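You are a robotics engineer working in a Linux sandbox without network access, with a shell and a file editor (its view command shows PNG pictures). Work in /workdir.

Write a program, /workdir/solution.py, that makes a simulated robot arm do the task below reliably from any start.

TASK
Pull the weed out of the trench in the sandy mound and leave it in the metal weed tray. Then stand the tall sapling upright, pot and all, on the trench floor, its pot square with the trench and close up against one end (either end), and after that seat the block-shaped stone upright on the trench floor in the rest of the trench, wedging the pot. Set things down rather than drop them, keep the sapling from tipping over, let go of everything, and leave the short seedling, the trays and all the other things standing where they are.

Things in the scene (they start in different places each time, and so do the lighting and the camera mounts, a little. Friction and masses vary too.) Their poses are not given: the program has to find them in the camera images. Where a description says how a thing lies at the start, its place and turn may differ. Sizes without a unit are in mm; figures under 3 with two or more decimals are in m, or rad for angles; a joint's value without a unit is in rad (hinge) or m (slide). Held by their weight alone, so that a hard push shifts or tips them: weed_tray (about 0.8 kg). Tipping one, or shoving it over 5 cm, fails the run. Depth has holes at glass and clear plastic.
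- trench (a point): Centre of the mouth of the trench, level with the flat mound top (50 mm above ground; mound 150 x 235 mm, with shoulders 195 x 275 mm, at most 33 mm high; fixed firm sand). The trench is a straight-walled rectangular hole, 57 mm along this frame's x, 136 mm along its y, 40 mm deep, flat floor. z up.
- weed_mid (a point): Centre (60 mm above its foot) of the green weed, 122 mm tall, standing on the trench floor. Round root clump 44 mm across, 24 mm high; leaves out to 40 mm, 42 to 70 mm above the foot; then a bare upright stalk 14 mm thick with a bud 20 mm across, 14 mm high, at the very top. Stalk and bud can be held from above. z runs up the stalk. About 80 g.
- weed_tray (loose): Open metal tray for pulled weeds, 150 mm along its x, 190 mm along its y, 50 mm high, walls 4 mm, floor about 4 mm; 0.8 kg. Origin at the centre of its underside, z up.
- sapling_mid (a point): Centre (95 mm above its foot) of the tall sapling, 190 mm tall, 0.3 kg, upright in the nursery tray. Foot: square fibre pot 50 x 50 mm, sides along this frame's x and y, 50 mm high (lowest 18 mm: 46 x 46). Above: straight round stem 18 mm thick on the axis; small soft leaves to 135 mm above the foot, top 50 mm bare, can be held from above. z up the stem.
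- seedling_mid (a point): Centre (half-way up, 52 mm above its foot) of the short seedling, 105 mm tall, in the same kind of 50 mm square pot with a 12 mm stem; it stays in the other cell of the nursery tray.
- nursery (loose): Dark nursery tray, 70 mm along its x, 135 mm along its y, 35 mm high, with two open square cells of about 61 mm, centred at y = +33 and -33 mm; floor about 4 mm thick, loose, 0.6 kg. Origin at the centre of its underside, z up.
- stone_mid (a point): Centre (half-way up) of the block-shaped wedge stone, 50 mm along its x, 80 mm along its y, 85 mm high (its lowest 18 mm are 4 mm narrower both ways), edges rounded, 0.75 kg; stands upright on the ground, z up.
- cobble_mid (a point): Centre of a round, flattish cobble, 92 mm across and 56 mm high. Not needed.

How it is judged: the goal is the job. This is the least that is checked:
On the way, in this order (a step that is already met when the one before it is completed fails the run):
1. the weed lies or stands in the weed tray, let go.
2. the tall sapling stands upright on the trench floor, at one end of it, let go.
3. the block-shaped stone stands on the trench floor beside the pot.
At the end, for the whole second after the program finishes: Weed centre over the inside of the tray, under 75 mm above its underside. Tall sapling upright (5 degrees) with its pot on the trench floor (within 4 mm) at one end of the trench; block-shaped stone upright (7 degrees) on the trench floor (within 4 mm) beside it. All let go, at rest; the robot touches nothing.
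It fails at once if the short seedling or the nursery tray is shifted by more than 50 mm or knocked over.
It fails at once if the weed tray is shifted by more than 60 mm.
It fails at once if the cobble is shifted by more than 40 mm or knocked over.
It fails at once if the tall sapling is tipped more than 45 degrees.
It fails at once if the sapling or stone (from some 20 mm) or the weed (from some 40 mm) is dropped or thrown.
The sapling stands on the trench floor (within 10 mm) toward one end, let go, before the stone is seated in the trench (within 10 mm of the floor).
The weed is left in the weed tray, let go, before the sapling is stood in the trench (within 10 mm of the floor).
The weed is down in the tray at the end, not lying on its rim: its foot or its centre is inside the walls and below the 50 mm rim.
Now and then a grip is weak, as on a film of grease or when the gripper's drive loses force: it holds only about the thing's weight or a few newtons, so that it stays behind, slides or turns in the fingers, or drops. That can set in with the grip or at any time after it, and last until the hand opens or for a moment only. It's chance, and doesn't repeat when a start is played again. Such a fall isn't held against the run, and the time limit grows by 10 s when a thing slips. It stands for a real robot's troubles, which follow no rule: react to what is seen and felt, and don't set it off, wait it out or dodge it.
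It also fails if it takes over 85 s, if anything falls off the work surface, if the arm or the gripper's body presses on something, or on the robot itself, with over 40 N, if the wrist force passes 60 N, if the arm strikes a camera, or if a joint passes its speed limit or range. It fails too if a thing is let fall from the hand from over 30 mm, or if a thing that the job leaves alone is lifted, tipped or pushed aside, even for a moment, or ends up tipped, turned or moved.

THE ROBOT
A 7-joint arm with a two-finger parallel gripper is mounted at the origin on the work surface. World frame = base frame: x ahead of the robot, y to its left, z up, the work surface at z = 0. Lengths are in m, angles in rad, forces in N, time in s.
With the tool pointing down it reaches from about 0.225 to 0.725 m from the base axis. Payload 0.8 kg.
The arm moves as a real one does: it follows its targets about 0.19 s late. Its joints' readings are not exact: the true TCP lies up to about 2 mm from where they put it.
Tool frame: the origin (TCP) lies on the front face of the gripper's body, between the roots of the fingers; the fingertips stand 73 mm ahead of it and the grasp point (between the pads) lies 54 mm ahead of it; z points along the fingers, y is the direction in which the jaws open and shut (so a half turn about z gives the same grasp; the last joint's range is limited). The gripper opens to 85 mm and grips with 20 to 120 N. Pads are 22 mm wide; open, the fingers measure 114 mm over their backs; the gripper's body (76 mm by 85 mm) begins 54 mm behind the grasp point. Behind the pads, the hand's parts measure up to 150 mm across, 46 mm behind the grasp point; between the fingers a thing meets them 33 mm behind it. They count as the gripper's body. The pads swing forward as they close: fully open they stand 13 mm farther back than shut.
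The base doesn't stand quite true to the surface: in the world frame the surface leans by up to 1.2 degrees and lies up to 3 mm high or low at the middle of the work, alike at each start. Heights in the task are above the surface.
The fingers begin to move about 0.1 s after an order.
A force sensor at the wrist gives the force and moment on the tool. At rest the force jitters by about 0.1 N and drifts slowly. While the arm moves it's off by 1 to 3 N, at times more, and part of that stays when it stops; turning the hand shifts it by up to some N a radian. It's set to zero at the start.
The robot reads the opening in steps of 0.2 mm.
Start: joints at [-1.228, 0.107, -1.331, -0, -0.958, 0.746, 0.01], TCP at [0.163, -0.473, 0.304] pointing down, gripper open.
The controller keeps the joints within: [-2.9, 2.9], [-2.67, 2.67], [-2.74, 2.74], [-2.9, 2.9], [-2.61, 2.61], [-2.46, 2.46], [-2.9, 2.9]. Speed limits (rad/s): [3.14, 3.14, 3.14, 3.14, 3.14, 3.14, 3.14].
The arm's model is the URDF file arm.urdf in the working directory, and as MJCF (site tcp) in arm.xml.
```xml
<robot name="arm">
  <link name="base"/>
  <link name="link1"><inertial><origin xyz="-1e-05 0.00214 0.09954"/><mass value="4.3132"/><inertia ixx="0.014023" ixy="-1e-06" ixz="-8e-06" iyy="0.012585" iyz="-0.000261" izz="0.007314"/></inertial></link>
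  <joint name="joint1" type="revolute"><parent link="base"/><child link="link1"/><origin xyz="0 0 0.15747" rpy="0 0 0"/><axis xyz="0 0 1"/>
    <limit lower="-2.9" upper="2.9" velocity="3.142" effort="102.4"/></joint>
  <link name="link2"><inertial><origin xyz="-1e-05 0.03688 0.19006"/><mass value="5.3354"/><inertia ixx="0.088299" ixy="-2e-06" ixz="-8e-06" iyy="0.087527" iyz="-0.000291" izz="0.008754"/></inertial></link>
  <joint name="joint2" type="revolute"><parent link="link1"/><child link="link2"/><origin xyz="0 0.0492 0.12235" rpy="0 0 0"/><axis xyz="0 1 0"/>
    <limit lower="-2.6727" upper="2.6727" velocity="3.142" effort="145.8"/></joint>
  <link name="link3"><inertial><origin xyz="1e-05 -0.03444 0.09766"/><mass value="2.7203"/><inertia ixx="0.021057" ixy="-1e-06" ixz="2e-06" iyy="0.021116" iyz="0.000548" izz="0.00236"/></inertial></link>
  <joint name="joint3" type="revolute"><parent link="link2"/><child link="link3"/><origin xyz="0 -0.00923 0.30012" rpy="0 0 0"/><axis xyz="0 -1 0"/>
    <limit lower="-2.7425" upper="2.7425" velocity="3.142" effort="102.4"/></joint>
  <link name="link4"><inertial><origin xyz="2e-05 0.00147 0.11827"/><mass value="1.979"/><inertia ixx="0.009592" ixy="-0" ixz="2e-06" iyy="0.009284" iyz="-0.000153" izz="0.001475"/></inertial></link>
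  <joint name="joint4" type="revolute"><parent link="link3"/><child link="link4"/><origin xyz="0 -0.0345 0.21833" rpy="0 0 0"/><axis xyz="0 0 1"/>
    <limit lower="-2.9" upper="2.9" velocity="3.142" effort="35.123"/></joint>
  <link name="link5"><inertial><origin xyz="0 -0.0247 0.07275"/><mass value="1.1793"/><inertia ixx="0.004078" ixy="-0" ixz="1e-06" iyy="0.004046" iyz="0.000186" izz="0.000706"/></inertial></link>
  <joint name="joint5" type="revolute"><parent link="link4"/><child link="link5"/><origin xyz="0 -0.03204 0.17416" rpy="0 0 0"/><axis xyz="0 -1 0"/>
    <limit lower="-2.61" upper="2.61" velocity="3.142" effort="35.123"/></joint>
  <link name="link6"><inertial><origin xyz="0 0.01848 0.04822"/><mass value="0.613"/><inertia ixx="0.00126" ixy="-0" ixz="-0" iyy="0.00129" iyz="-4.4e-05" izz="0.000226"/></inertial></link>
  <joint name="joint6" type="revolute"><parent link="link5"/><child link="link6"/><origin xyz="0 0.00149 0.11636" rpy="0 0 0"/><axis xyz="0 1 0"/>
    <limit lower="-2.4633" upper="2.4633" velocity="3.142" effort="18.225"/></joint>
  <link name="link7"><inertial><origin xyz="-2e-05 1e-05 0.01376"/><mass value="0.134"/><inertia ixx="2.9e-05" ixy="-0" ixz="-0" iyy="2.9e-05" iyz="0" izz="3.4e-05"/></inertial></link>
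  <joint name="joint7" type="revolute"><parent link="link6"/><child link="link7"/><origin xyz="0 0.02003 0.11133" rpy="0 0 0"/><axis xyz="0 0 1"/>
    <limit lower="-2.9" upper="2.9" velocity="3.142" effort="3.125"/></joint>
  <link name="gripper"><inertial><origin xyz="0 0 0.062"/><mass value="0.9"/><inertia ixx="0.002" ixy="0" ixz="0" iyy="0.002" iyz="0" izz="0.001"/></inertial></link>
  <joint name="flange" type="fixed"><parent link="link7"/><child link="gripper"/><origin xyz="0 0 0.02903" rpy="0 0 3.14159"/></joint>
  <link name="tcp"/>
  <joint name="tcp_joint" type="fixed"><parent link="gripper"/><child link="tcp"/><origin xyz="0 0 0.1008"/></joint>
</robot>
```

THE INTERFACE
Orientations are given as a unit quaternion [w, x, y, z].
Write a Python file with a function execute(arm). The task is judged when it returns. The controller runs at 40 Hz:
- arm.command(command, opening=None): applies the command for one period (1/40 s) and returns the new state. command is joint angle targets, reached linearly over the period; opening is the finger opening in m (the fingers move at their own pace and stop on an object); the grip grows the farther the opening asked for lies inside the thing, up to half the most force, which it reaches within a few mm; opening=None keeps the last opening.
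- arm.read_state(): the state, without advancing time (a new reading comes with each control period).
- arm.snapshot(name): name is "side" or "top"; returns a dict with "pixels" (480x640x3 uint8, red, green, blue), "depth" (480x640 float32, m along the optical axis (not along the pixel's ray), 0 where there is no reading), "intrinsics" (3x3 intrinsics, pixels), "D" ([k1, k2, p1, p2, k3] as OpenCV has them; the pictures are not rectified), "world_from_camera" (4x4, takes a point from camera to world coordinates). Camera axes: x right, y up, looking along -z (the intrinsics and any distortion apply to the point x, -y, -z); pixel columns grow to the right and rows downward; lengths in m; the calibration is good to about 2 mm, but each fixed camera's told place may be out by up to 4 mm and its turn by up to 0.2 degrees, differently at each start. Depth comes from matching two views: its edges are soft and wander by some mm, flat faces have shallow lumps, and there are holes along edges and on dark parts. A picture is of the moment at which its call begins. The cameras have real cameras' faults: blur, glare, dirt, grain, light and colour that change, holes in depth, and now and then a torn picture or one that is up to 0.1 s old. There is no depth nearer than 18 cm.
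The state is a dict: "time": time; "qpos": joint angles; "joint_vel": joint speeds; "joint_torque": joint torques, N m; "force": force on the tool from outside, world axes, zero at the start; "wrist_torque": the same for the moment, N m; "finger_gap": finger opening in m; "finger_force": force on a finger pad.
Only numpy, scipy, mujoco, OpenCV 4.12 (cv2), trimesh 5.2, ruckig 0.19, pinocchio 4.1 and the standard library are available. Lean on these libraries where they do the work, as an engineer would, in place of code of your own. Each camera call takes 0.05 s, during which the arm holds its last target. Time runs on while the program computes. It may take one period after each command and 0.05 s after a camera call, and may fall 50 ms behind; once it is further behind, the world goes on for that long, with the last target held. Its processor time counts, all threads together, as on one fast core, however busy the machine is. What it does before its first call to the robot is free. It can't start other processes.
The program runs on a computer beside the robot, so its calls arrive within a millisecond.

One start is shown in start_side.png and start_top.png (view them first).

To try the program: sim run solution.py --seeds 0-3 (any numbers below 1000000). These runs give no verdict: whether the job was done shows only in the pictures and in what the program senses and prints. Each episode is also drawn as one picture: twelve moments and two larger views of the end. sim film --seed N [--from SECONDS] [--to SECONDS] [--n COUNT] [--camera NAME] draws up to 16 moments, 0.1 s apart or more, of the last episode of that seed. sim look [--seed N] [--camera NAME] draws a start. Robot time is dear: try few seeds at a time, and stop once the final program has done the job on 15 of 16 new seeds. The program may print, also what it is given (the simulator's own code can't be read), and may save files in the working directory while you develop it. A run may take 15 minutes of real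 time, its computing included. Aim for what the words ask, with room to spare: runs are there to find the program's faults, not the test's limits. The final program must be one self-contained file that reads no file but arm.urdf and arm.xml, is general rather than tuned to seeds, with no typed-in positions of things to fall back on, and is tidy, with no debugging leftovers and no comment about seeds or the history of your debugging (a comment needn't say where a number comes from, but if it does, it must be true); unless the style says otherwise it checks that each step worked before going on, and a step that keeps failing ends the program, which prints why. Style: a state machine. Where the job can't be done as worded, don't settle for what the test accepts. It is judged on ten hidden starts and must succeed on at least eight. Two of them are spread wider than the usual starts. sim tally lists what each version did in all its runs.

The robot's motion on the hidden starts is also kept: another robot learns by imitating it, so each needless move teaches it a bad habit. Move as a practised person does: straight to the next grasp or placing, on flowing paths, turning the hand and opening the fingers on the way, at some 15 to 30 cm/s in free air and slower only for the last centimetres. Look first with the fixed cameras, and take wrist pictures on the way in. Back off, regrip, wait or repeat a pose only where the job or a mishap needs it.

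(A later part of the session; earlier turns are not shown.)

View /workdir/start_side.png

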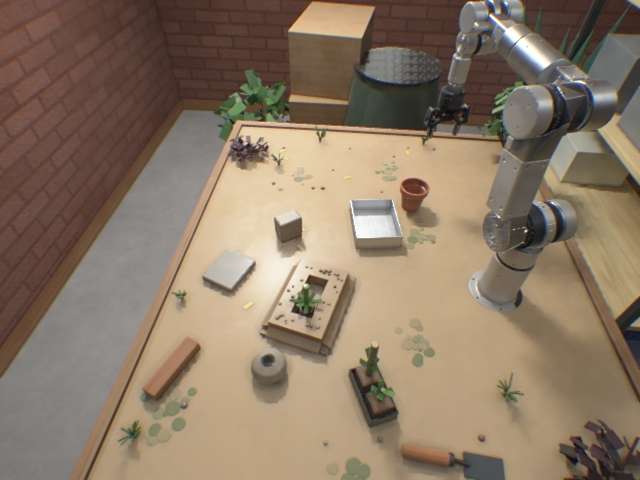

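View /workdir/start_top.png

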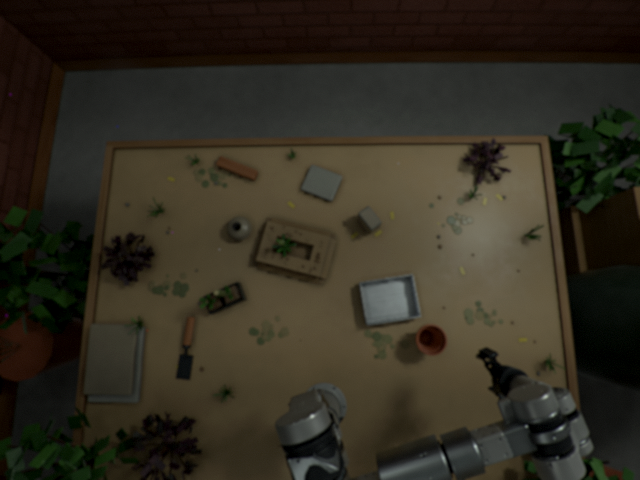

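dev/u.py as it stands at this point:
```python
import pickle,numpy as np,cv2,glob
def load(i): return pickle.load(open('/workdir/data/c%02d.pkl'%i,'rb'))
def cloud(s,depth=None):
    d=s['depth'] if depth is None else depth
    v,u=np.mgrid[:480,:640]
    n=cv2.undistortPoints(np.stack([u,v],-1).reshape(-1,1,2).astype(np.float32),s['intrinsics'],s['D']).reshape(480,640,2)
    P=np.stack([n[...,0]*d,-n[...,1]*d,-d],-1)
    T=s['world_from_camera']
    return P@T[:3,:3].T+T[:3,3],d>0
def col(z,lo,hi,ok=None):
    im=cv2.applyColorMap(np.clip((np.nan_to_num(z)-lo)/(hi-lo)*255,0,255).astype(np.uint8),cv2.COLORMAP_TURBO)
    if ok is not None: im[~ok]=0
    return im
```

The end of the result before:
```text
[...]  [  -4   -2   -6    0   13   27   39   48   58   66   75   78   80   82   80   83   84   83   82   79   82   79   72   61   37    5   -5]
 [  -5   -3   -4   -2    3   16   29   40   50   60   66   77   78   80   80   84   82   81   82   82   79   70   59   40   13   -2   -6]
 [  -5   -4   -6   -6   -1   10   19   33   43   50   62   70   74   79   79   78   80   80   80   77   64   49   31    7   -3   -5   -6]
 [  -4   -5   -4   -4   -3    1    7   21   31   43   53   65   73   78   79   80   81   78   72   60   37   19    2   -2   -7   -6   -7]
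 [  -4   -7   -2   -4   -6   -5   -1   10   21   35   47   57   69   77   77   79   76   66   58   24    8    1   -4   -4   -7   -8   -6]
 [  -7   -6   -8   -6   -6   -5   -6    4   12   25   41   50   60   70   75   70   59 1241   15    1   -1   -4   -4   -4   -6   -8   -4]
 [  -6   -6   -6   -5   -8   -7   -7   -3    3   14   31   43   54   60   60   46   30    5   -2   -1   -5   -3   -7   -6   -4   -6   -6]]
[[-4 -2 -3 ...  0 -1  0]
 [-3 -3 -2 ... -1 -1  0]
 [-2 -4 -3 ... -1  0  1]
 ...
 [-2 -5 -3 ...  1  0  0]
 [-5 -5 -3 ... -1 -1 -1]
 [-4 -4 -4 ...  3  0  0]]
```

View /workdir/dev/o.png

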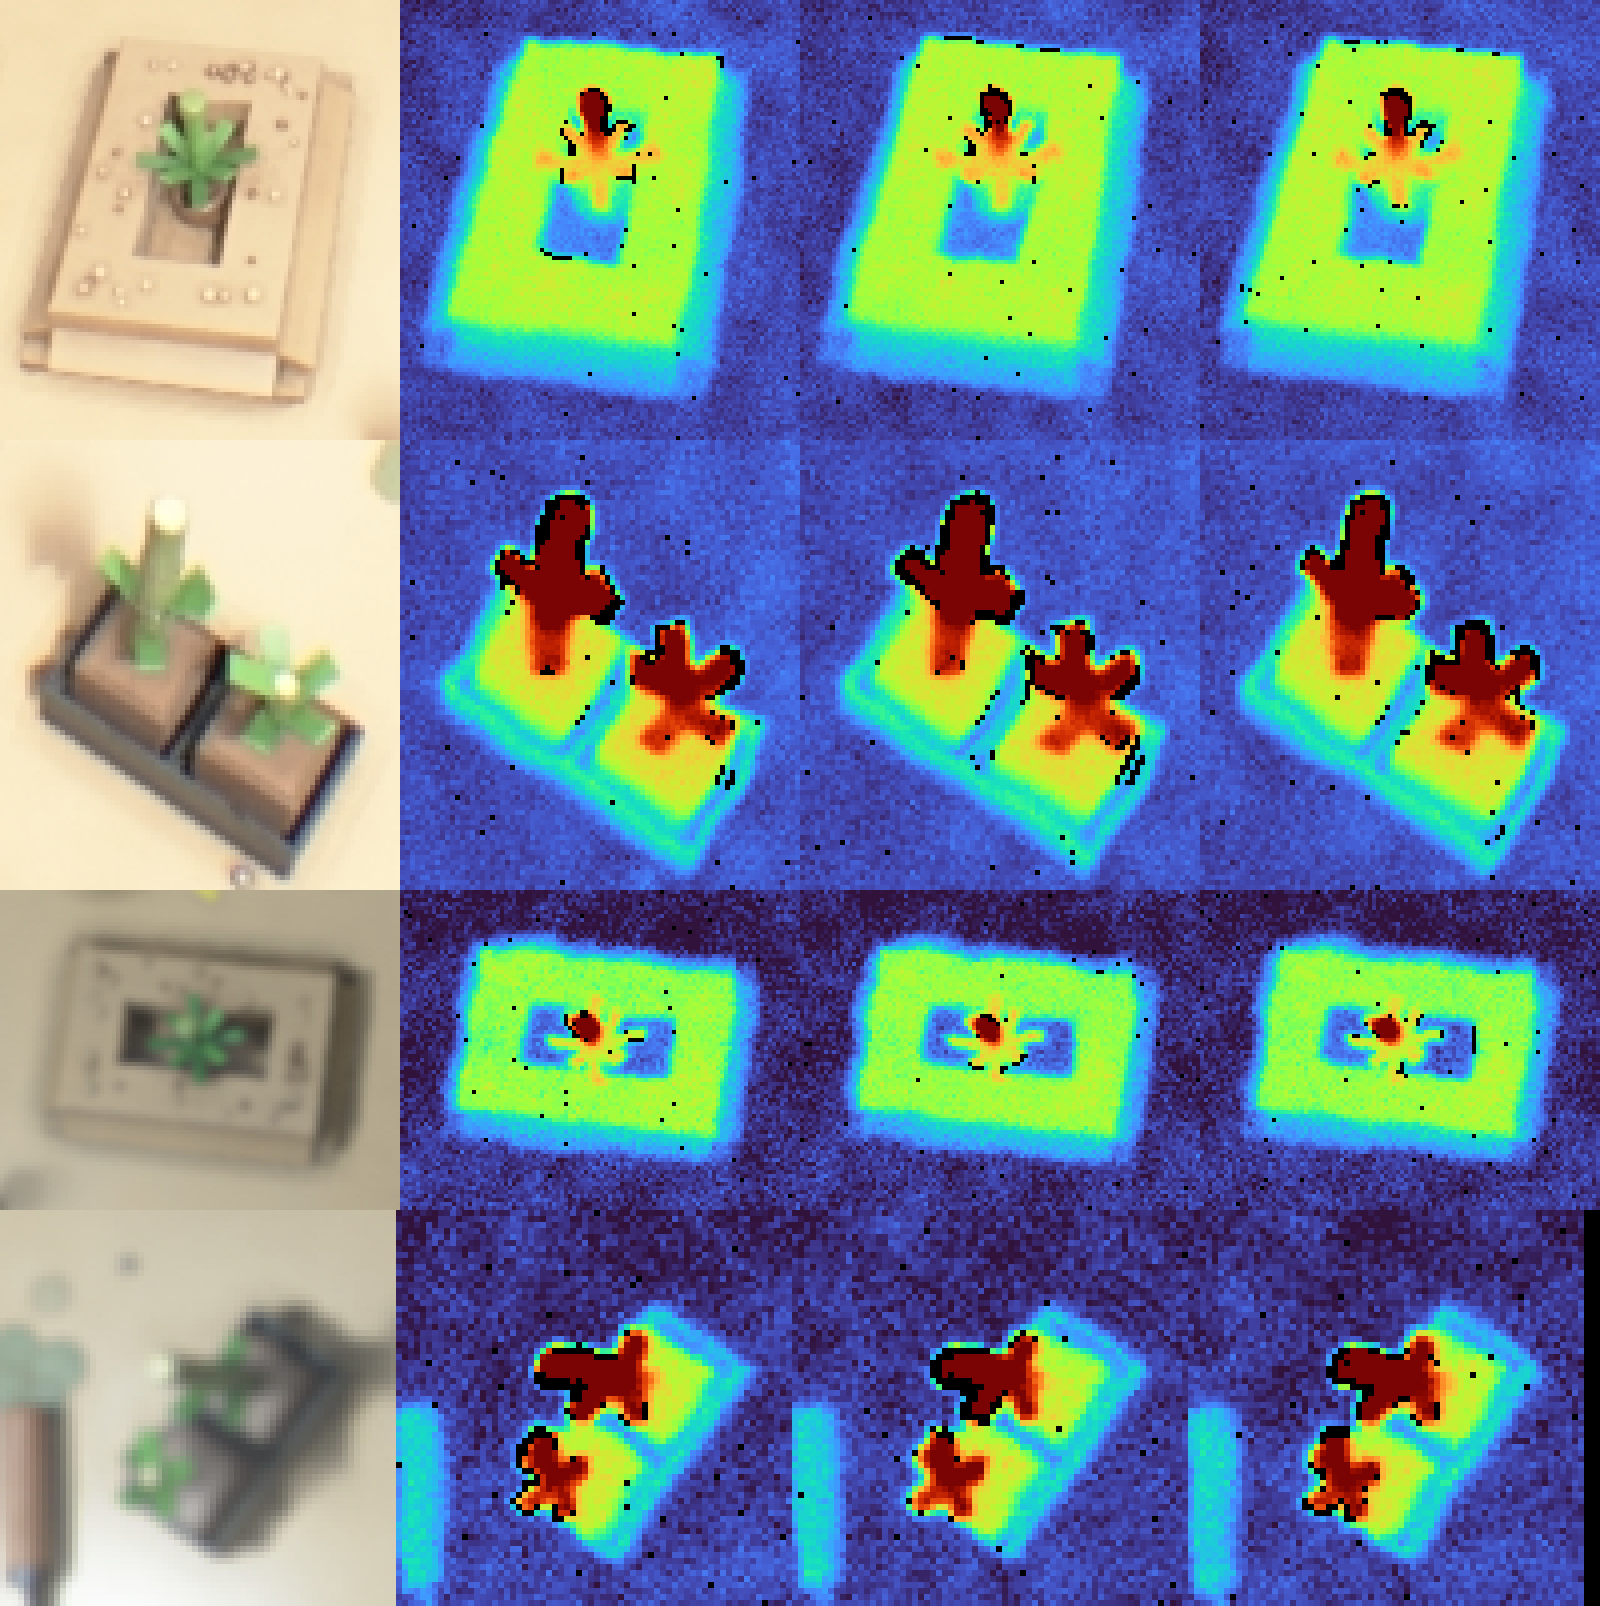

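```bash
cd /workdir; cat > dev/per.py <<'E'
import numpy as np, cv2, warnings
from scipy.spatial.transform import Rotation
MM=1e-3
CELL=0.004
GRID_MIN=np.array([-0.04,-0.72]); GRID_SHAPE=(215,360)
def pose(p, yaw=0.0, lean=(0.0,0.0)):
    T=np.eye(4); T[:3,3]=p
    T[:3,:3]=cv2.Rodrigues(np.array([lean[0],lean[1],0.0]))[0]@cv2.Rodrigues(np.array([0,0,float(yaw)]))[0]
    return T
def apply(T,p): return np.asarray(p)@T[:3,:3].T+T[:3,3]
def box(sx,sy,z0,z1,x=0,y=0):
    return ('box',np.array([x-sx/2,y-sy/2,z0])*MM,np.array([x+sx/2,y+sy/2,z1])*MM)
def rod(d,z0,z1): return ('rod',np.array([-d/2,-d/2,z0])*MM,np.array([d/2,d/2,z1])*MM)
MOUND=[box(46.5,235,0,50,x=s*51.75) for s in(-1,1)]+[box(150,49.5,0,50,y=s*92.75) for s in(-1,1)]+[box(195,275,0,10)]
MOUND+=[box(22.5,275,0,20,x=s*86.25) for s in(-1,1)]+[box(195,20,0,20,y=s*127.5) for s in(-1,1)]
STONE=[box(50,80,18,85),box(46,76,0,18)]
POT=[box(50,50,18,50),box(46,46,0,18)]
SAPLING=POT+[rod(18,50,190)]
WEED=[rod(44,0,24),rod(14,24,108),rod(20,108,122)]
NURSERY=[box(4.5,135,0,35,x=s*32.75) for s in(-1,1)]+[box(70,4,0,35,y=y) for y in(-65.5,0,65.5)]+[box(70,135,0,4)]
TRAY=[box(4,190,0,50,x=s*73) for s in(-1,1)]+[box(150,4,0,50,y=s*93) for s in(-1,1)]+[box(150,190,0,4)]
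def cast(shape,T,origin,rays):
    o=((origin-T[:3,3])@T[:3,:3]).astype(np.float32)
    d=T[:3,:3].T.astype(np.float32)@rays
    inv=1/np.where(np.abs(d)<1e-7,np.float32(1e-7),d)
    depth=np.full(d.shape[1],9,np.float32)
    for kind,lo,hi in shape:
        a=(lo-o).astype(np.float32)[:,None]*inv; b=(hi-o).astype(np.float32)[:,None]*inv
        near,far=np.minimum(a,b).max(0),np.maximum(a,b).min(0)
        if kind=='rod':
            dd=d[0]**2+d[1]**2+1e-12
            mid=-(o[0]*d[0]+o[1]*d[1])/dd
            h=(np.float32(hi[0])**2-(o[0]+mid*d[0])**2-(o[1]+mid*d[1])**2)/dd
            h=np.sign(h)*np.sqrt(np.abs(h))
            near,far=np.maximum(near,mid-h),np.minimum(far,mid+h)
        depth=np.where(near<far,np.minimum(depth,near),depth)
    return depth
ER=3;SIG=0.7
class View:
    def __init__(s,shots):
        s.K,s.D,s.T=shots[0]['intrinsics'],shots[0]['D'],shots[0]['world_from_camera'].copy()
        st=np.stack([x['depth'] for x in shots]); n=(st>0).sum(0)
        st=np.sort(np.where(st>0,st,9),0)
        s.depth=np.where(n>0,(np.take_along_axis(st,np.maximum(n-1,0)[None]//2,0)[0]+np.take_along_axis(st,n[None]//2,0)[0])/2,0)
        mx,my=cv2.initInverseRectificationMap(s.K,s.D,np.eye(3),np.eye(3),(640,480),cv2.CV_32FC1)
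        s.rays=np.dstack([mx,-my,-np.ones_like(mx)])
    def points(s): return apply(s.T,(s.rays*s.depth[...,None])[s.depth>0])
    def plane(s):
        P=s.points()[::5]; r=np.hypot(P[:,0],P[:,1]); P=P[(r>.2)&(r<.72)&(P[:,0]>.1)&(abs(P[:,1])<.5)]
        A=np.c_[P[:,:2],np.ones(len(P))]; c=np.array([0,0,0.])
        for tol in(.02,.01,.006,.005):
            m=abs(A@c-P[:,2])<tol; c=np.linalg.lstsq(A[m],P[m,2],rcond=None)[0]
        return c
    def project(s,p):
        c=apply(np.linalg.inv(s.T),p)*[1,-1,-1]
        return cv2.projectPoints(c,np.zeros(3),np.zeros(3),s.K,s.D)[0][:,0]
    def fit(s,shape,p,free,others=(),its=6,dbg=None,lean=False):
        p=np.r_[p,np.zeros(6-len(p))]
        at=lambda p:pose(p[:3],p[3],p[4:])
        cs=np.array([[x,y,z] for _,lo,hi in shape for x in(lo[0],hi[0]) for y in(lo[1],hi[1]) for z in(lo[2],hi[2])])
        uv=s.project(apply(at(p),cs)); u0,v0=np.maximum(uv.min(0)-6,0).astype(int);u1,v1=np.minimum(uv.max(0)+7,[640,480]).astype(int)
        obs=s.depth[v0:v1,u0:u1]; h,w=obs.shape
        S=3
        rays=s.T[:3,:3].astype(np.float32)@cv2.resize(s.rays[v0:v1,u0:u1],(S*w,S*h)).reshape(-1,3).T
        o=s.T[:3,3]; back=(-o[2]/rays[2]).astype(np.float32)
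        for sh,T in others: back=np.minimum(back,cast(sh,T,o,rays))
        def render(p):
            d=np.minimum(back,cast(shape,at(p),o,rays)).reshape(S*h,S*w)
            d=cv2.resize(cv2.erode(d,cv2.getStructuringElement(cv2.MORPH_RECT,(ER,ER))),(w,h),interpolation=cv2.INTER_AREA)
            return cv2.GaussianBlur(d,(0,0),SIG)
        size=np.ptp(cs,axis=0)
        step=np.array([.001,.001,.001,.002/size[:2].max(),.002/size[2],.002/size[2]])
        for it in range(its):
            m=render(p); r=(obs-m)
            J=np.stack([(render(p+e)-render(p-e)).ravel()/2 for e in np.diag(step)[free]],1)
            g=np.hypot(*np.gradient(m)); sg=(.003+.5*g)*(2 if it<2 else 1)
            wt=((obs>0)/sg**2/(1+(r/sg/2)**2)**2).ravel()
            dx=np.linalg.solve(J.T@(J*wt[:,None])+.02*np.eye(len(free)),J.T@(wt*r.ravel()))
            p[free]+=np.clip(1.3*dx,-4,4)*step[free]
        m=render(p); r=obs-m
        if dbg is not None: dbg.append(np.where(obs>0,r,np.nan))
        e=(np.hypot(*np.gradient(m))>.006)&(obs>0)
        return p,np.mean(np.minimum(abs(r[e]),.015))
def level(c):
    n=np.array([-c[0],-c[1],1]);n/=np.linalg.norm(n)
    return pose([0,0,c[2]],0,np.cross([0,0,1],n)[:2])
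def height_map(views):
    H=np.full(GRID_SHAPE,np.nan,np.float32)
    for v in views:
        P=v.points(); P=P[(P[:,2]<.21)&(P[:,2]>-.02)]
        ij=np.round((P[:,:2]-GRID_MIN)/CELL).astype(int); m=((ij>=0)&(ij<GRID_SHAPE)).all(1)
        np.fmax.at(H,tuple(ij[m].T),P[m,2])
    hole=np.isnan(H); H[hole]=1
    return np.where(hole,np.minimum(cv2.erode(H,np.ones((3,3))),1)%1,H).astype(np.float32)
def match(H,shape,margin=.012,step=7.5,span=180,cap=.1):
    R=max(np.hypot(*np.maximum(-lo,hi)[:2]) for _,lo,hi in shape)+margin; n=int(R/CELL)+1
    g=np.stack(np.mgrid[-n:n+1,-n:n+1],-1)*CELL
    H=np.clip(H,0,cap); best=(9,None)
    X,Y=np.mgrid[:H.shape[0],:H.shape[1]]*CELL+GRID_MIN[:,None,None]; rr=np.hypot(X,Y); out=(rr<.2)|(rr>.76)
    LO=np.min([s[1] for s in shape],0);HI=np.max([s[2] for s in shape],0)
    for a in np.radians(np.arange(0,span,step)):
        l=g@pose([0,0,0],a)[:2,:2]; t=np.zeros(l.shape[:2],np.float32)
        for _,lo,hi in shape: t=np.maximum(t,np.float32(min(hi[2],cap))*((l>lo[:2]-.003)&(l<hi[:2]+.003)).all(-1))
        m=((l>LO[:2]-margin)&(l<HI[:2]+margin)).all(-1).astype(np.float32)
        e=(cv2.filter2D(H*H,-1,m)-2*cv2.filter2D(H,-1,m*t)+(m*t*t).sum())/(m*t*t).sum()
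        e[out]=9; i=np.unravel_index(e.argmin(),e.shape)
        if e[i]<best[0]: best=(e[i],np.r_[GRID_MIN+np.array(i)*CELL,0,a])
    return best
E
cat > dev/t1.py <<'E'
from u import *
import per,time
from per import *
np.set_printoptions(precision=1,suppress=True,linewidth=200)
ims=[];res=[]
for i in range(12):
    d=load(i);t=time.process_time()
    vs=[View(d[n][:3]) for n in('side','top')]
    for v in vs: v.T=np.linalg.inv(level(v.plane()))@v.T
    H=height_map(vs);t1=time.process_time()
    im=cv2.resize(col(H,0,.2),None,fx=1.75,fy=1.75);r={}
    for nm,sh,cap in(('mound',MOUND,.06),('tray',TRAY,.06),('stone',STONE,.12),('nurs',NURSERY+[box(50,50,0,60,y=s*33) for s in(-1,1)],.06)):
        e,p=match(H,sh,cap=cap);r[nm]=p
        c=(p[:2]-GRID_MIN)/CELL*1.75
        cv2.putText(im,'%s %.2f'%(nm,e),(int(c[1]),int(c[0])),0,.45,(255,255,255));cv2.circle(im,(int(c[1]),int(c[0])),2,(255,255,255))
    print(i,t1-t,time.process_time()-t1);ims.append(im);res.append(r)
pickle.dump(res,open('dev/coarse.pkl','wb'))
cv2.imwrite('dev/o.png',np.vstack([np.hstack(ims[i:i+3]) for i in range(0,12,3)]))
E
python dev/t1.py
cat > dev/dyn.py <<'E'
import numpy as np, pickle
def execute(arm):
    s=arm.read_state(); q0=np.array([-1.228, 0.107, -1.331, -0, -0.958, 0.746, 0.01]); L=[]
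    def go(a,b,T,hold,op=None):
        n=int(T*40)
        for k in range(n+int(hold*40)):
            u=min(1,(k+1)/n); u=u**3*(10-15*u+6*u*u); q=a+(b-a)*u
            s=arm.command(q,op); L.append((q,s))
    go(q0,q0,.1,.6)
    q1=q0+[1.2,0,0,0,0,0,1]; go(q0,q1,2,1,.04)
    q2=q1+[0,.25,.3,0,0,.05,0]; go(q1,q2,1,1,0.0)
    q3=q2+[0,.02,0,0,0,-.02,0]; go(q2,q3,1,1,.085)
    go(q3,q1,1,1)
    q4=q1+[.01,0,0,0,0,0,0]; go(q1,q4,.5,1)
    pickle.dump(L,open('/workdir/dev/dyn.pkl','wb'))
E
sim run dev/dyn.py --seeds 0-0
python - <<'E'
import pickle,numpy as np
np.set_printoptions(precision=1,suppress=True,linewidth=200)
L=pickle.load(open('dev/dyn.pkl','rb'))
for q,s in L[::5]: print('%.2f'%s['time'],(s['qpos']-q)*1000,s['force'],s['wrist_torque']*100,s['finger_gap'],round(s['finger_force'],1))
E
```

View /workdir/dev/o.png

```text
0 0.5853429519999999 1.058777714
1 0.521370422 1.0173507910000001
2 0.3902248720000001 1.0362112469999998
3 0.4651321380000004 1.0242846389999993
4 0.4921568780000003 1.0563158529999992
5 0.41904713500000135 1.0484326569999993
6 0.535939291 1.0508340170000015
7 0.4405953999999994 1.0310413109999992
8 0.4476690259999998 1.0263232799999997
9 0.4919342370000006 0.9929410040000004
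10 0.44395417100000145 0.9610060870000012
11 0.4441627730000022 1.0414729409999985
seed 0: ran (12.5 s)
  peaks (forces smoothed over 0.04 s; joint_speed as a share of its limit): {'wrist_N': 0.89, 'joint_speed': 0.35}
seed 0 drawn, picture: /workdir/pics/film_13_0.png
1 run
0.03 [ -0.1  -0.3 -11.5   1.3  -3.    0.2   0.1] [ 0.2 -0.1  0. ] [-0.1 -1.   0.3] 0.08541 0.0
0.15 [ -0.1  -0.3 -11.5   1.2  -3.    0.2   0.1] [ 0.  0. -0.] [ 0.3 -0.2 -0.4] 0.08541 0.0
0.28 [ -0.1  -0.2 -11.2   1.3  -3.2   0.3   0.1] [-0.  -0.1 -0.2] [ 0.3  0.1 -0.4] 0.08541 0.0
0.40 [-0.1 -0.5 -6.5  1.2 -2.1  0.2  0.1] [-0.2  0.   0.4] [-0.2 -0.   0.2] 0.08541 0.0
0.53 [-0.1 -0.3 -3.1  1.2 -1.1  0.2  0.1] [-0.2  0.  -0.7] [0.6 0.9 0.5] 0.08541 0.0
0.65 [-0.1 -0.4 -1.5  0.4 -0.7  0.2  0.1] [-0.1  0.2 -0.1] [0.5 0.  0.3] 0.08541 0.0
0.78 [-0.7 -0.3 -0.8  0.3 -0.4  0.2 -0.4] [-0.2  0.2 -0.4] [1.2 0.8 0.1] 0.08541 0.0
0.90 [-10.2  -0.3  -0.3  -0.   -0.2   0.2  -8.5] [-0.2  0.1 -0.1] [1.8 1.6 0.1] 0.073242 0.0
1.02 [-33.3  -0.3  -0.2  -0.5  -0.2   0.3 -26.7] [ 0.3  0.3 -0.3] [ 1.1  2.4 -0.2] 0.055458 0.0
1.15 [-66.3  -0.3  -0.1  -0.7  -0.1   0.2 -53.6] [-0.5 -0.3 -0.3] [-1.4  5.9  0.9] 0.040248 0.0
1.27 [-103.6   -0.2   -0.    -0.7    0.     0.2  -84.8] [-1.3 -0.4  0.1] [-1.4  5.9  0.8] 0.040014 0.0
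1.40 [-140.5   -0.2   -0.    -0.7    0.2    0.1 -115.5] [-0.8  0.8 -0.5] [-1.4  5.5  0.7] 0.040014 0.0
1.52 [-171.8   -0.1    0.    -0.7    0.4    0.  -141.8] [-1.2 -0.1  0.3] [-4.2  3.7 -0.7] 0.040014 0.0
1.65 [-193.7   -0.1    0.    -0.5    0.6   -0.  -160.6] [0.1 0.3 0.6] [-3.2  1.1  0.6] 0.040014 0.0
1.77 [-204.1   -0.1    0.    -0.3    0.8   -0.1 -169.9] [-0.4  0.6 -0.5] [-3.1 -1.   0.2] 0.040014 0.0
1.90 [-201.8   -0.1    0.    -0.1    0.9   -0.1 -169. ] [ 0.8 -0.8 -0.1] [-2.2 -3.3 -0.3] 0.040014 0.0
2.02 [-187.2   -0.1    0.     0.1    0.8   -0.1 -157.7] [ 1.3  0.4 -0.9] [ 2.3 -4.7  0.4] 0.040014 0.0
2.15 [-161.6   -0.2    0.     0.3    0.8    0.  -137.3] [-0.4  1.2 -0.5] [ 4.6 -2.3  0.5] 0.040014 0.0
2.27 [-127.7   -0.3    0.     0.5    0.7    0.1 -109.8] [0.8 1.3 0.3] [ 6.9 -1.2 -0.2] 0.040014 0.0
2.40 [-89.4  -0.4  -0.    0.6   0.5   0.2 -78.4] [ 0.1  0.9 -0.8] [ 7.8 -1.1  0.2] 0.040014 0.0
2.52 [-51.8  -0.4  -0.    0.6   0.5   0.3 -47.3] [-0.9  0.7  0. ] [ 8.4 -0.  -0.1] 0.040014 0.0
2.65 [-21.4  -0.5  -0.    0.5   0.4   0.3 -21.6] [ 0.   0.8 -0.2] [6.9 0.9 0.5] 0.040014 0.0
2.77 [-6.4 -0.5 -0.   0.2  0.4  0.3 -7.1] [-0.2  0.6 -0.7] [4.6 1.6 0.8] 0.040014 0.0
2.90 [-2.5 -0.4 -0.  -0.   0.4  0.3 -2. ] [-0.1 -0.1 -0.1] [ 1.8  0.3 -0.4] 0.040014 0.0
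3.02 [-1.6 -0.4 -0.  -0.   0.4  0.3 -0.5] [-0.1  0.1 -0.1] [2.1 0.6 0.1] 0.040014 0.0
3.15 [-1.1 -0.4 -0.  -0.1  0.4  0.  -0.1] [ 0.1 -0.  -0.6] [1.  0.5 0.3] 0.040014 0.0
3.27 [-0.6 -0.4 -0.  -0.1  0.4 -0.  -0. ] [-0.1  0.1 -0.2] [ 1.6 -0.1 -0.6] 0.040014 0.0
3.40 [-0.3 -0.4 -0.  -0.1  0.4 -0.   0. ] [-0.2 -0.  -0.1] [ 1.6  0.5 -0. ] 0.040014 0.0
3.52 [-0.1 -0.4 -0.  -0.1  0.4 -0.   0. ] [-0.2  0.1 -0.2] [2.5 1.2 0.7] 0.040014 0.0
3.65 [-0.  -0.2 -0.  -0.1  0.4 -0.   0. ] [-0.3  0.1 -0.2] [1.4 0.9 0.3] 0.040014 0.0
3.77 [ 0.  -0.9 -1.2 -0.1  0.4 -0.2  0. ] [-0.4  0.1 -0.2] [2.2 0.4 0.4] 0.040014 0.0
3.90 [  0.  -13.5 -16.1  -0.1   0.3  -2.8   0. ] [-0.4 -0.1 -0.6] [1.5 2.3 0.3] 0.026676 0.0
4.03 [  0.1 -39.2 -46.5  -0.1  -0.2  -9.    0. ] [-0.8  0.8 -0.2] [3.2 2.5 0.6] 0.007956 0.0
4.15 [  0.1 -64.9 -77.6  -0.1  -0.3 -13.5   0. ] [-0.7  0.2 -0.3] [3.9 4.3 1.1] 0.0 0.0
4.28 [  0.1 -78.8 -95.1  -0.1  -0.2 -16.7   0. ] [-0.5  0.2  0.2] [2.8 3.5 0.5] 0.0 0.0
4.40 [  0.  -74.5 -91.2  -0.1   0.  -16.4   0. ] [-0.9  0.4 -0.1] [1.8 1.2 0.5] 0.0 0.0
4.53 [ -0.  -53.1 -67.2  -0.1   0.1 -12.8   0. ] [ 0.1  0.5 -0.1] [ 1.  -1.   0.3] 0.0 0.0
4.65 [ -0.  -24.3 -34.   -0.1   0.2  -7.4   0. ] [ 0.2  0.1 -0.5] [ 1.8 -0.7 -0.3] 0.0 0.0
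4.78 [ -0.   -5.8 -11.3  -0.    0.   -2.7   0. ] [-0.4 -0.3 -0.3] [ 1.4 -0.8 -0.1] 0.0 0.0
4.90 [ 0.  -1.6 -2.9 -0.1 -0.1 -0.8  0. ] [-0.3  0.1 -0.2] [2.6 1.5 0. ] 0.0 0.0
5.03 [ 0.  -0.9 -0.8 -0.1 -0.1 -0.2  0. ] [-0.6  0.2 -0.5] [1.6 1.5 0.3] 0.0 0.0
5.15 [ 0.  -0.6 -0.4 -0.1 -0.1 -0.1  0. ] [-0.7  0.2 -0.4] [ 1.3  2.2 -0.1] 0.0 0.0
5.28 [ 0.  -0.4 -0.2 -0.1 -0.1 -0.   0. ] [-0.6  0.  -0.3] [1.6 2.3 1.2] 0.0 0.0
5.40 [ 0.  -0.2 -0.1 -0.1 -0.1 -0.   0. ] [-0.6  0.3 -0.5] [2.2 2.4 0.3] 0.0 0.0
5.53 [ 0.  -0.1 -0.  -0.1 -0.1 -0.   0. ] [-0.6 -0.  -0.3] [1.6 1.6 0.8] 0.0 0.0
5.65 [ 0.  -0.  -0.  -0.1 -0.1 -0.   0. ] [-0.7  0.2 -0.2] [2.  2.  0.3] 0.0 0.0
5.78 [ 0.  -0.1 -0.  -0.1 -0.1  0.1  0. ] [-0.5  0.1 -0.1] [1.9 1.6 0. ] 0.0 0.0
5.90 [ 0.  -1.1  0.  -0.1 -0.1  1.2  0. ] [-0.5  0.  -0.2] [1.8 2.2 0.2] 0.013338 0.0
6.03 [ 0.  -3.2  0.1 -0.1 -0.1  4.   0. ] [-0.5  0.3 -0. ] [2.3 2.1 0.2] 0.032057999999999996 0.0
6.15 [ 0.  -5.3  0.1 -0.1 -0.1  6.4  0. ] [-0.3  0.3 -0.1] [2.  1.3 0.3] 0.050778 0.0
6.28 [ 0.  -6.3  0.1 -0.1 -0.1  7.   0. ] [-0.5  0.2 -0.2] [2.6 0.4 0.5] 0.068796 0.0
6.40 [ 0.  -5.8  0.  -0.1 -0.1  6.4  0. ] [-0.4  0.1 -0.1] [1.7 0.9 0.3] 0.084474 0.0
6.53 [ 0.  -4.1 -0.  -0.1 -0.1  4.7  0. ] [-0.6 -0.2 -0.2] [ 1.6  1.1 -0.3] 0.084942 0.0
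6.65 [ 0.  -1.9 -0.  -0.1 -0.1  2.4  0. ] [-0.3  0.2 -0.2] [2.8 0.7 0.7] 0.084942 0.0
6.78 [ 0.  -0.6 -0.  -0.1 -0.1  0.8  0. ] [-0.5  0.3 -0.2] [3.1 1.6 0.8] 0.084942 0.0
6.90 [ 0.  -0.2  0.  -0.1 -0.1  0.3  0. ] [-0.7  0.3  0. ] [2.6 1.7 0.4] 0.084942 0.0
7.03 [ 0.  -0.2  0.  -0.1 -0.1  0.1  0. ] [-0.5  0.5 -0.3] [2.9 2.1 0.4] 0.084942 0.0
7.15 [ 0.  -0.1  0.  -0.1 -0.1  0.   0. ] [-0.7  0.5 -0.3] [3.  2.1 0.6] 0.084942 0.0
7.28 [ 0.  -0.1  0.  -0.1 -0.1  0.   0. ] [-0.5  0.5 -0.3] [3.  1.5 1.3] 0.084942 0.0
7.40 [ 0.  -0.   0.  -0.1 -0.1  0.   0. ] [-0.6  0.4 -0.2] [3.1 2.4 0.3] 0.084942 0.0
7.53 [ 0.  -0.   0.  -0.1 -0.1  0.   0. ] [-0.5  0.4 -0.3] [3.4 1.6 1. ] 0.084942 0.0
7.65 [ 0.  -0.   0.  -0.1 -0.1  0.   0. ] [-0.5  0.4 -0.1] [3.2 2.  0.4] 0.084942 0.0
7.78 [ 0.   1.   1.2 -0.1 -0.1  0.1  0. ] [-0.5  0.5 -0.2] [3.  1.6 0.8] 0.084942 0.0
7.90 [ 0.  15.6 17.4 -0.1 -0.1  1.6  0. ] [-0.5  0.6 -0.2] [2.8 1.9 0.3] 0.084942 0.0
8.03 [-0.  44.8 48.9 -0.1  0.1  4.4  0. ] [-0.1  0.3 -0.5] [ 3.  -0.3  0.8] 0.084942 0.0
8.15 [-0.  71.8 79.1 -0.   0.1  7.6  0. ] [-0.4 -0.2 -0.3] [ 1.4 -1.9 -0.3] 0.084942 0.0
8.28 [ 0.  86.1 96.8 -0.   0.1  9.5  0. ] [0.2 0.3 0. ] [ 2.8 -0.9  0.3] 0.084942 0.0
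8.40 [ 0.  81.2 93.2 -0.1 -0.   9.4  0. ] [-0.4  0.1  0.5] [2.8 2.2 0.1] 0.084942 0.0
8.53 [ 0.1 58.1 69.1 -0.1 -0.2  7.4  0. ] [-0.8  0.6 -0.5] [2.2 4.3 0.8] 0.084942 0.0
8.65 [ 0.1 27.  35.6 -0.1 -0.3  4.3  0. ] [-0.7 -0.7 -0.4] [1.9 4.4 0.5] 0.084942 0.0
8.78 [ 0.1  7.  12.2 -0.1 -0.2  1.5  0. ] [ 0.3  0.1 -0.1] [2.1 2.3 0.7] 0.084942 0.0
8.90 [ 0.   2.   3.5 -0.  -0.1  0.3  0. ] [-0.5  0.1 -0.3] [2.5 1.9 0.1] 0.084942 0.0
9.03 [ 0.   1.1  1.2 -0.1  0.  -0.   0. ] [-0.5 -0.2  0. ] [ 1.6  1.5 -0.2] 0.084942 0.0
9.15 [ 0.   0.7  0.5 -0.1  0.  -0.   0. ] [-0.5 -0.1 -0.1] [ 1.4  1.4 -0.4] 0.084942 0.0
9.28 [ 0.   0.4  0.2 -0.1  0.  -0.   0. ] [-0.5  0.   0.2] [0.9 1.7 0.6] 0.084942 0.0
9.40 [ 0.   0.2  0.1 -0.1  0.  -0.1  0. ] [-0.4 -0.1 -0. ] [0.9 1.6 0.3] 0.084942 0.0
9.53 [ 0.   0.1  0.1 -0.1  0.  -0.   0. ] [-0.4 -0.1 -0.1] [ 1.1  1.6 -0.4] 0.084942 0.0
9.65 [ 0.   0.   0.  -0.1  0.  -0.1  0. ] [-0.5 -0.3  0.1] [ 1.   1.2 -0.5] 0.084942 0.0
9.78 [-0.2  0.   0.  -0.1  0.  -0.   0. ] [-0.6 -0.2  0.1] [ 0.8  1.6 -0.2] 0.084942 0.0
9.90 [-3.1  0.   0.  -0.1  0.  -0.1  0. ] [-0.5 -0.1 -0.1] [1.3 0.9 0.3] 0.084942 0.0
10.03 [-6.   0.  -0.  -0.1  0.  -0.   0. ] [-0.7  0.2 -0.7] [ 1.4  2.6 -0.2] 0.084942 0.0
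10.15 [-4.4 -0.   0.  -0.   0.  -0.1  0. ] [-0.   0.6 -0.1] [ 2.8 -0.1  0.5] 0.084942 0.0
10.28 [-1.4 -0.  -0.   0.   0.  -0.   0. ] [-0.3 -0.3 -0.1] [ 1.   0.6 -0.1] 0.084942 0.0
10.40 [-0.4  0.  -0.  -0.   0.  -0.   0. ] [-0.3  0.1 -0. ] [1.7 0.9 0. ] 0.084942 0.0
10.53 [-0.1 -0.   0.  -0.1  0.  -0.1  0. ] [-0.3  0.  -0.1] [ 1.5  1.  -0.1] 0.084942 0.0
10.65 [-0.1  0.  -0.  -0.1  0.  -0.   0. ] [-0.2  0.1  0. ] [ 1.5  0.6 -0.3] 0.084942 0.0
10.78 [-0.1  0.  -0.  -0.1  0.  -0.   0. ] [-0.2  0.1 -0. ] [1.6 1.2 0.6] 0.084942 0.0
10.90 [-0.   0.  -0.  -0.1  0.  -0.   0. ] [-0.2  0.2  0.1] [2.3 0.9 0.5] 0.084942 0.0
11.03 [-0.   0.   0.  -0.1  0.  -0.1  0. ] [-0.3  0.2  0. ] [1.7 1.1 0. ] 0.084942 0.0
11.15 [-0.   0.   0.  -0.1  0.  -0.1  0. ] [-0.3  0.1 -0.2] [2.7 0.6 0.3] 0.084942 0.0
```

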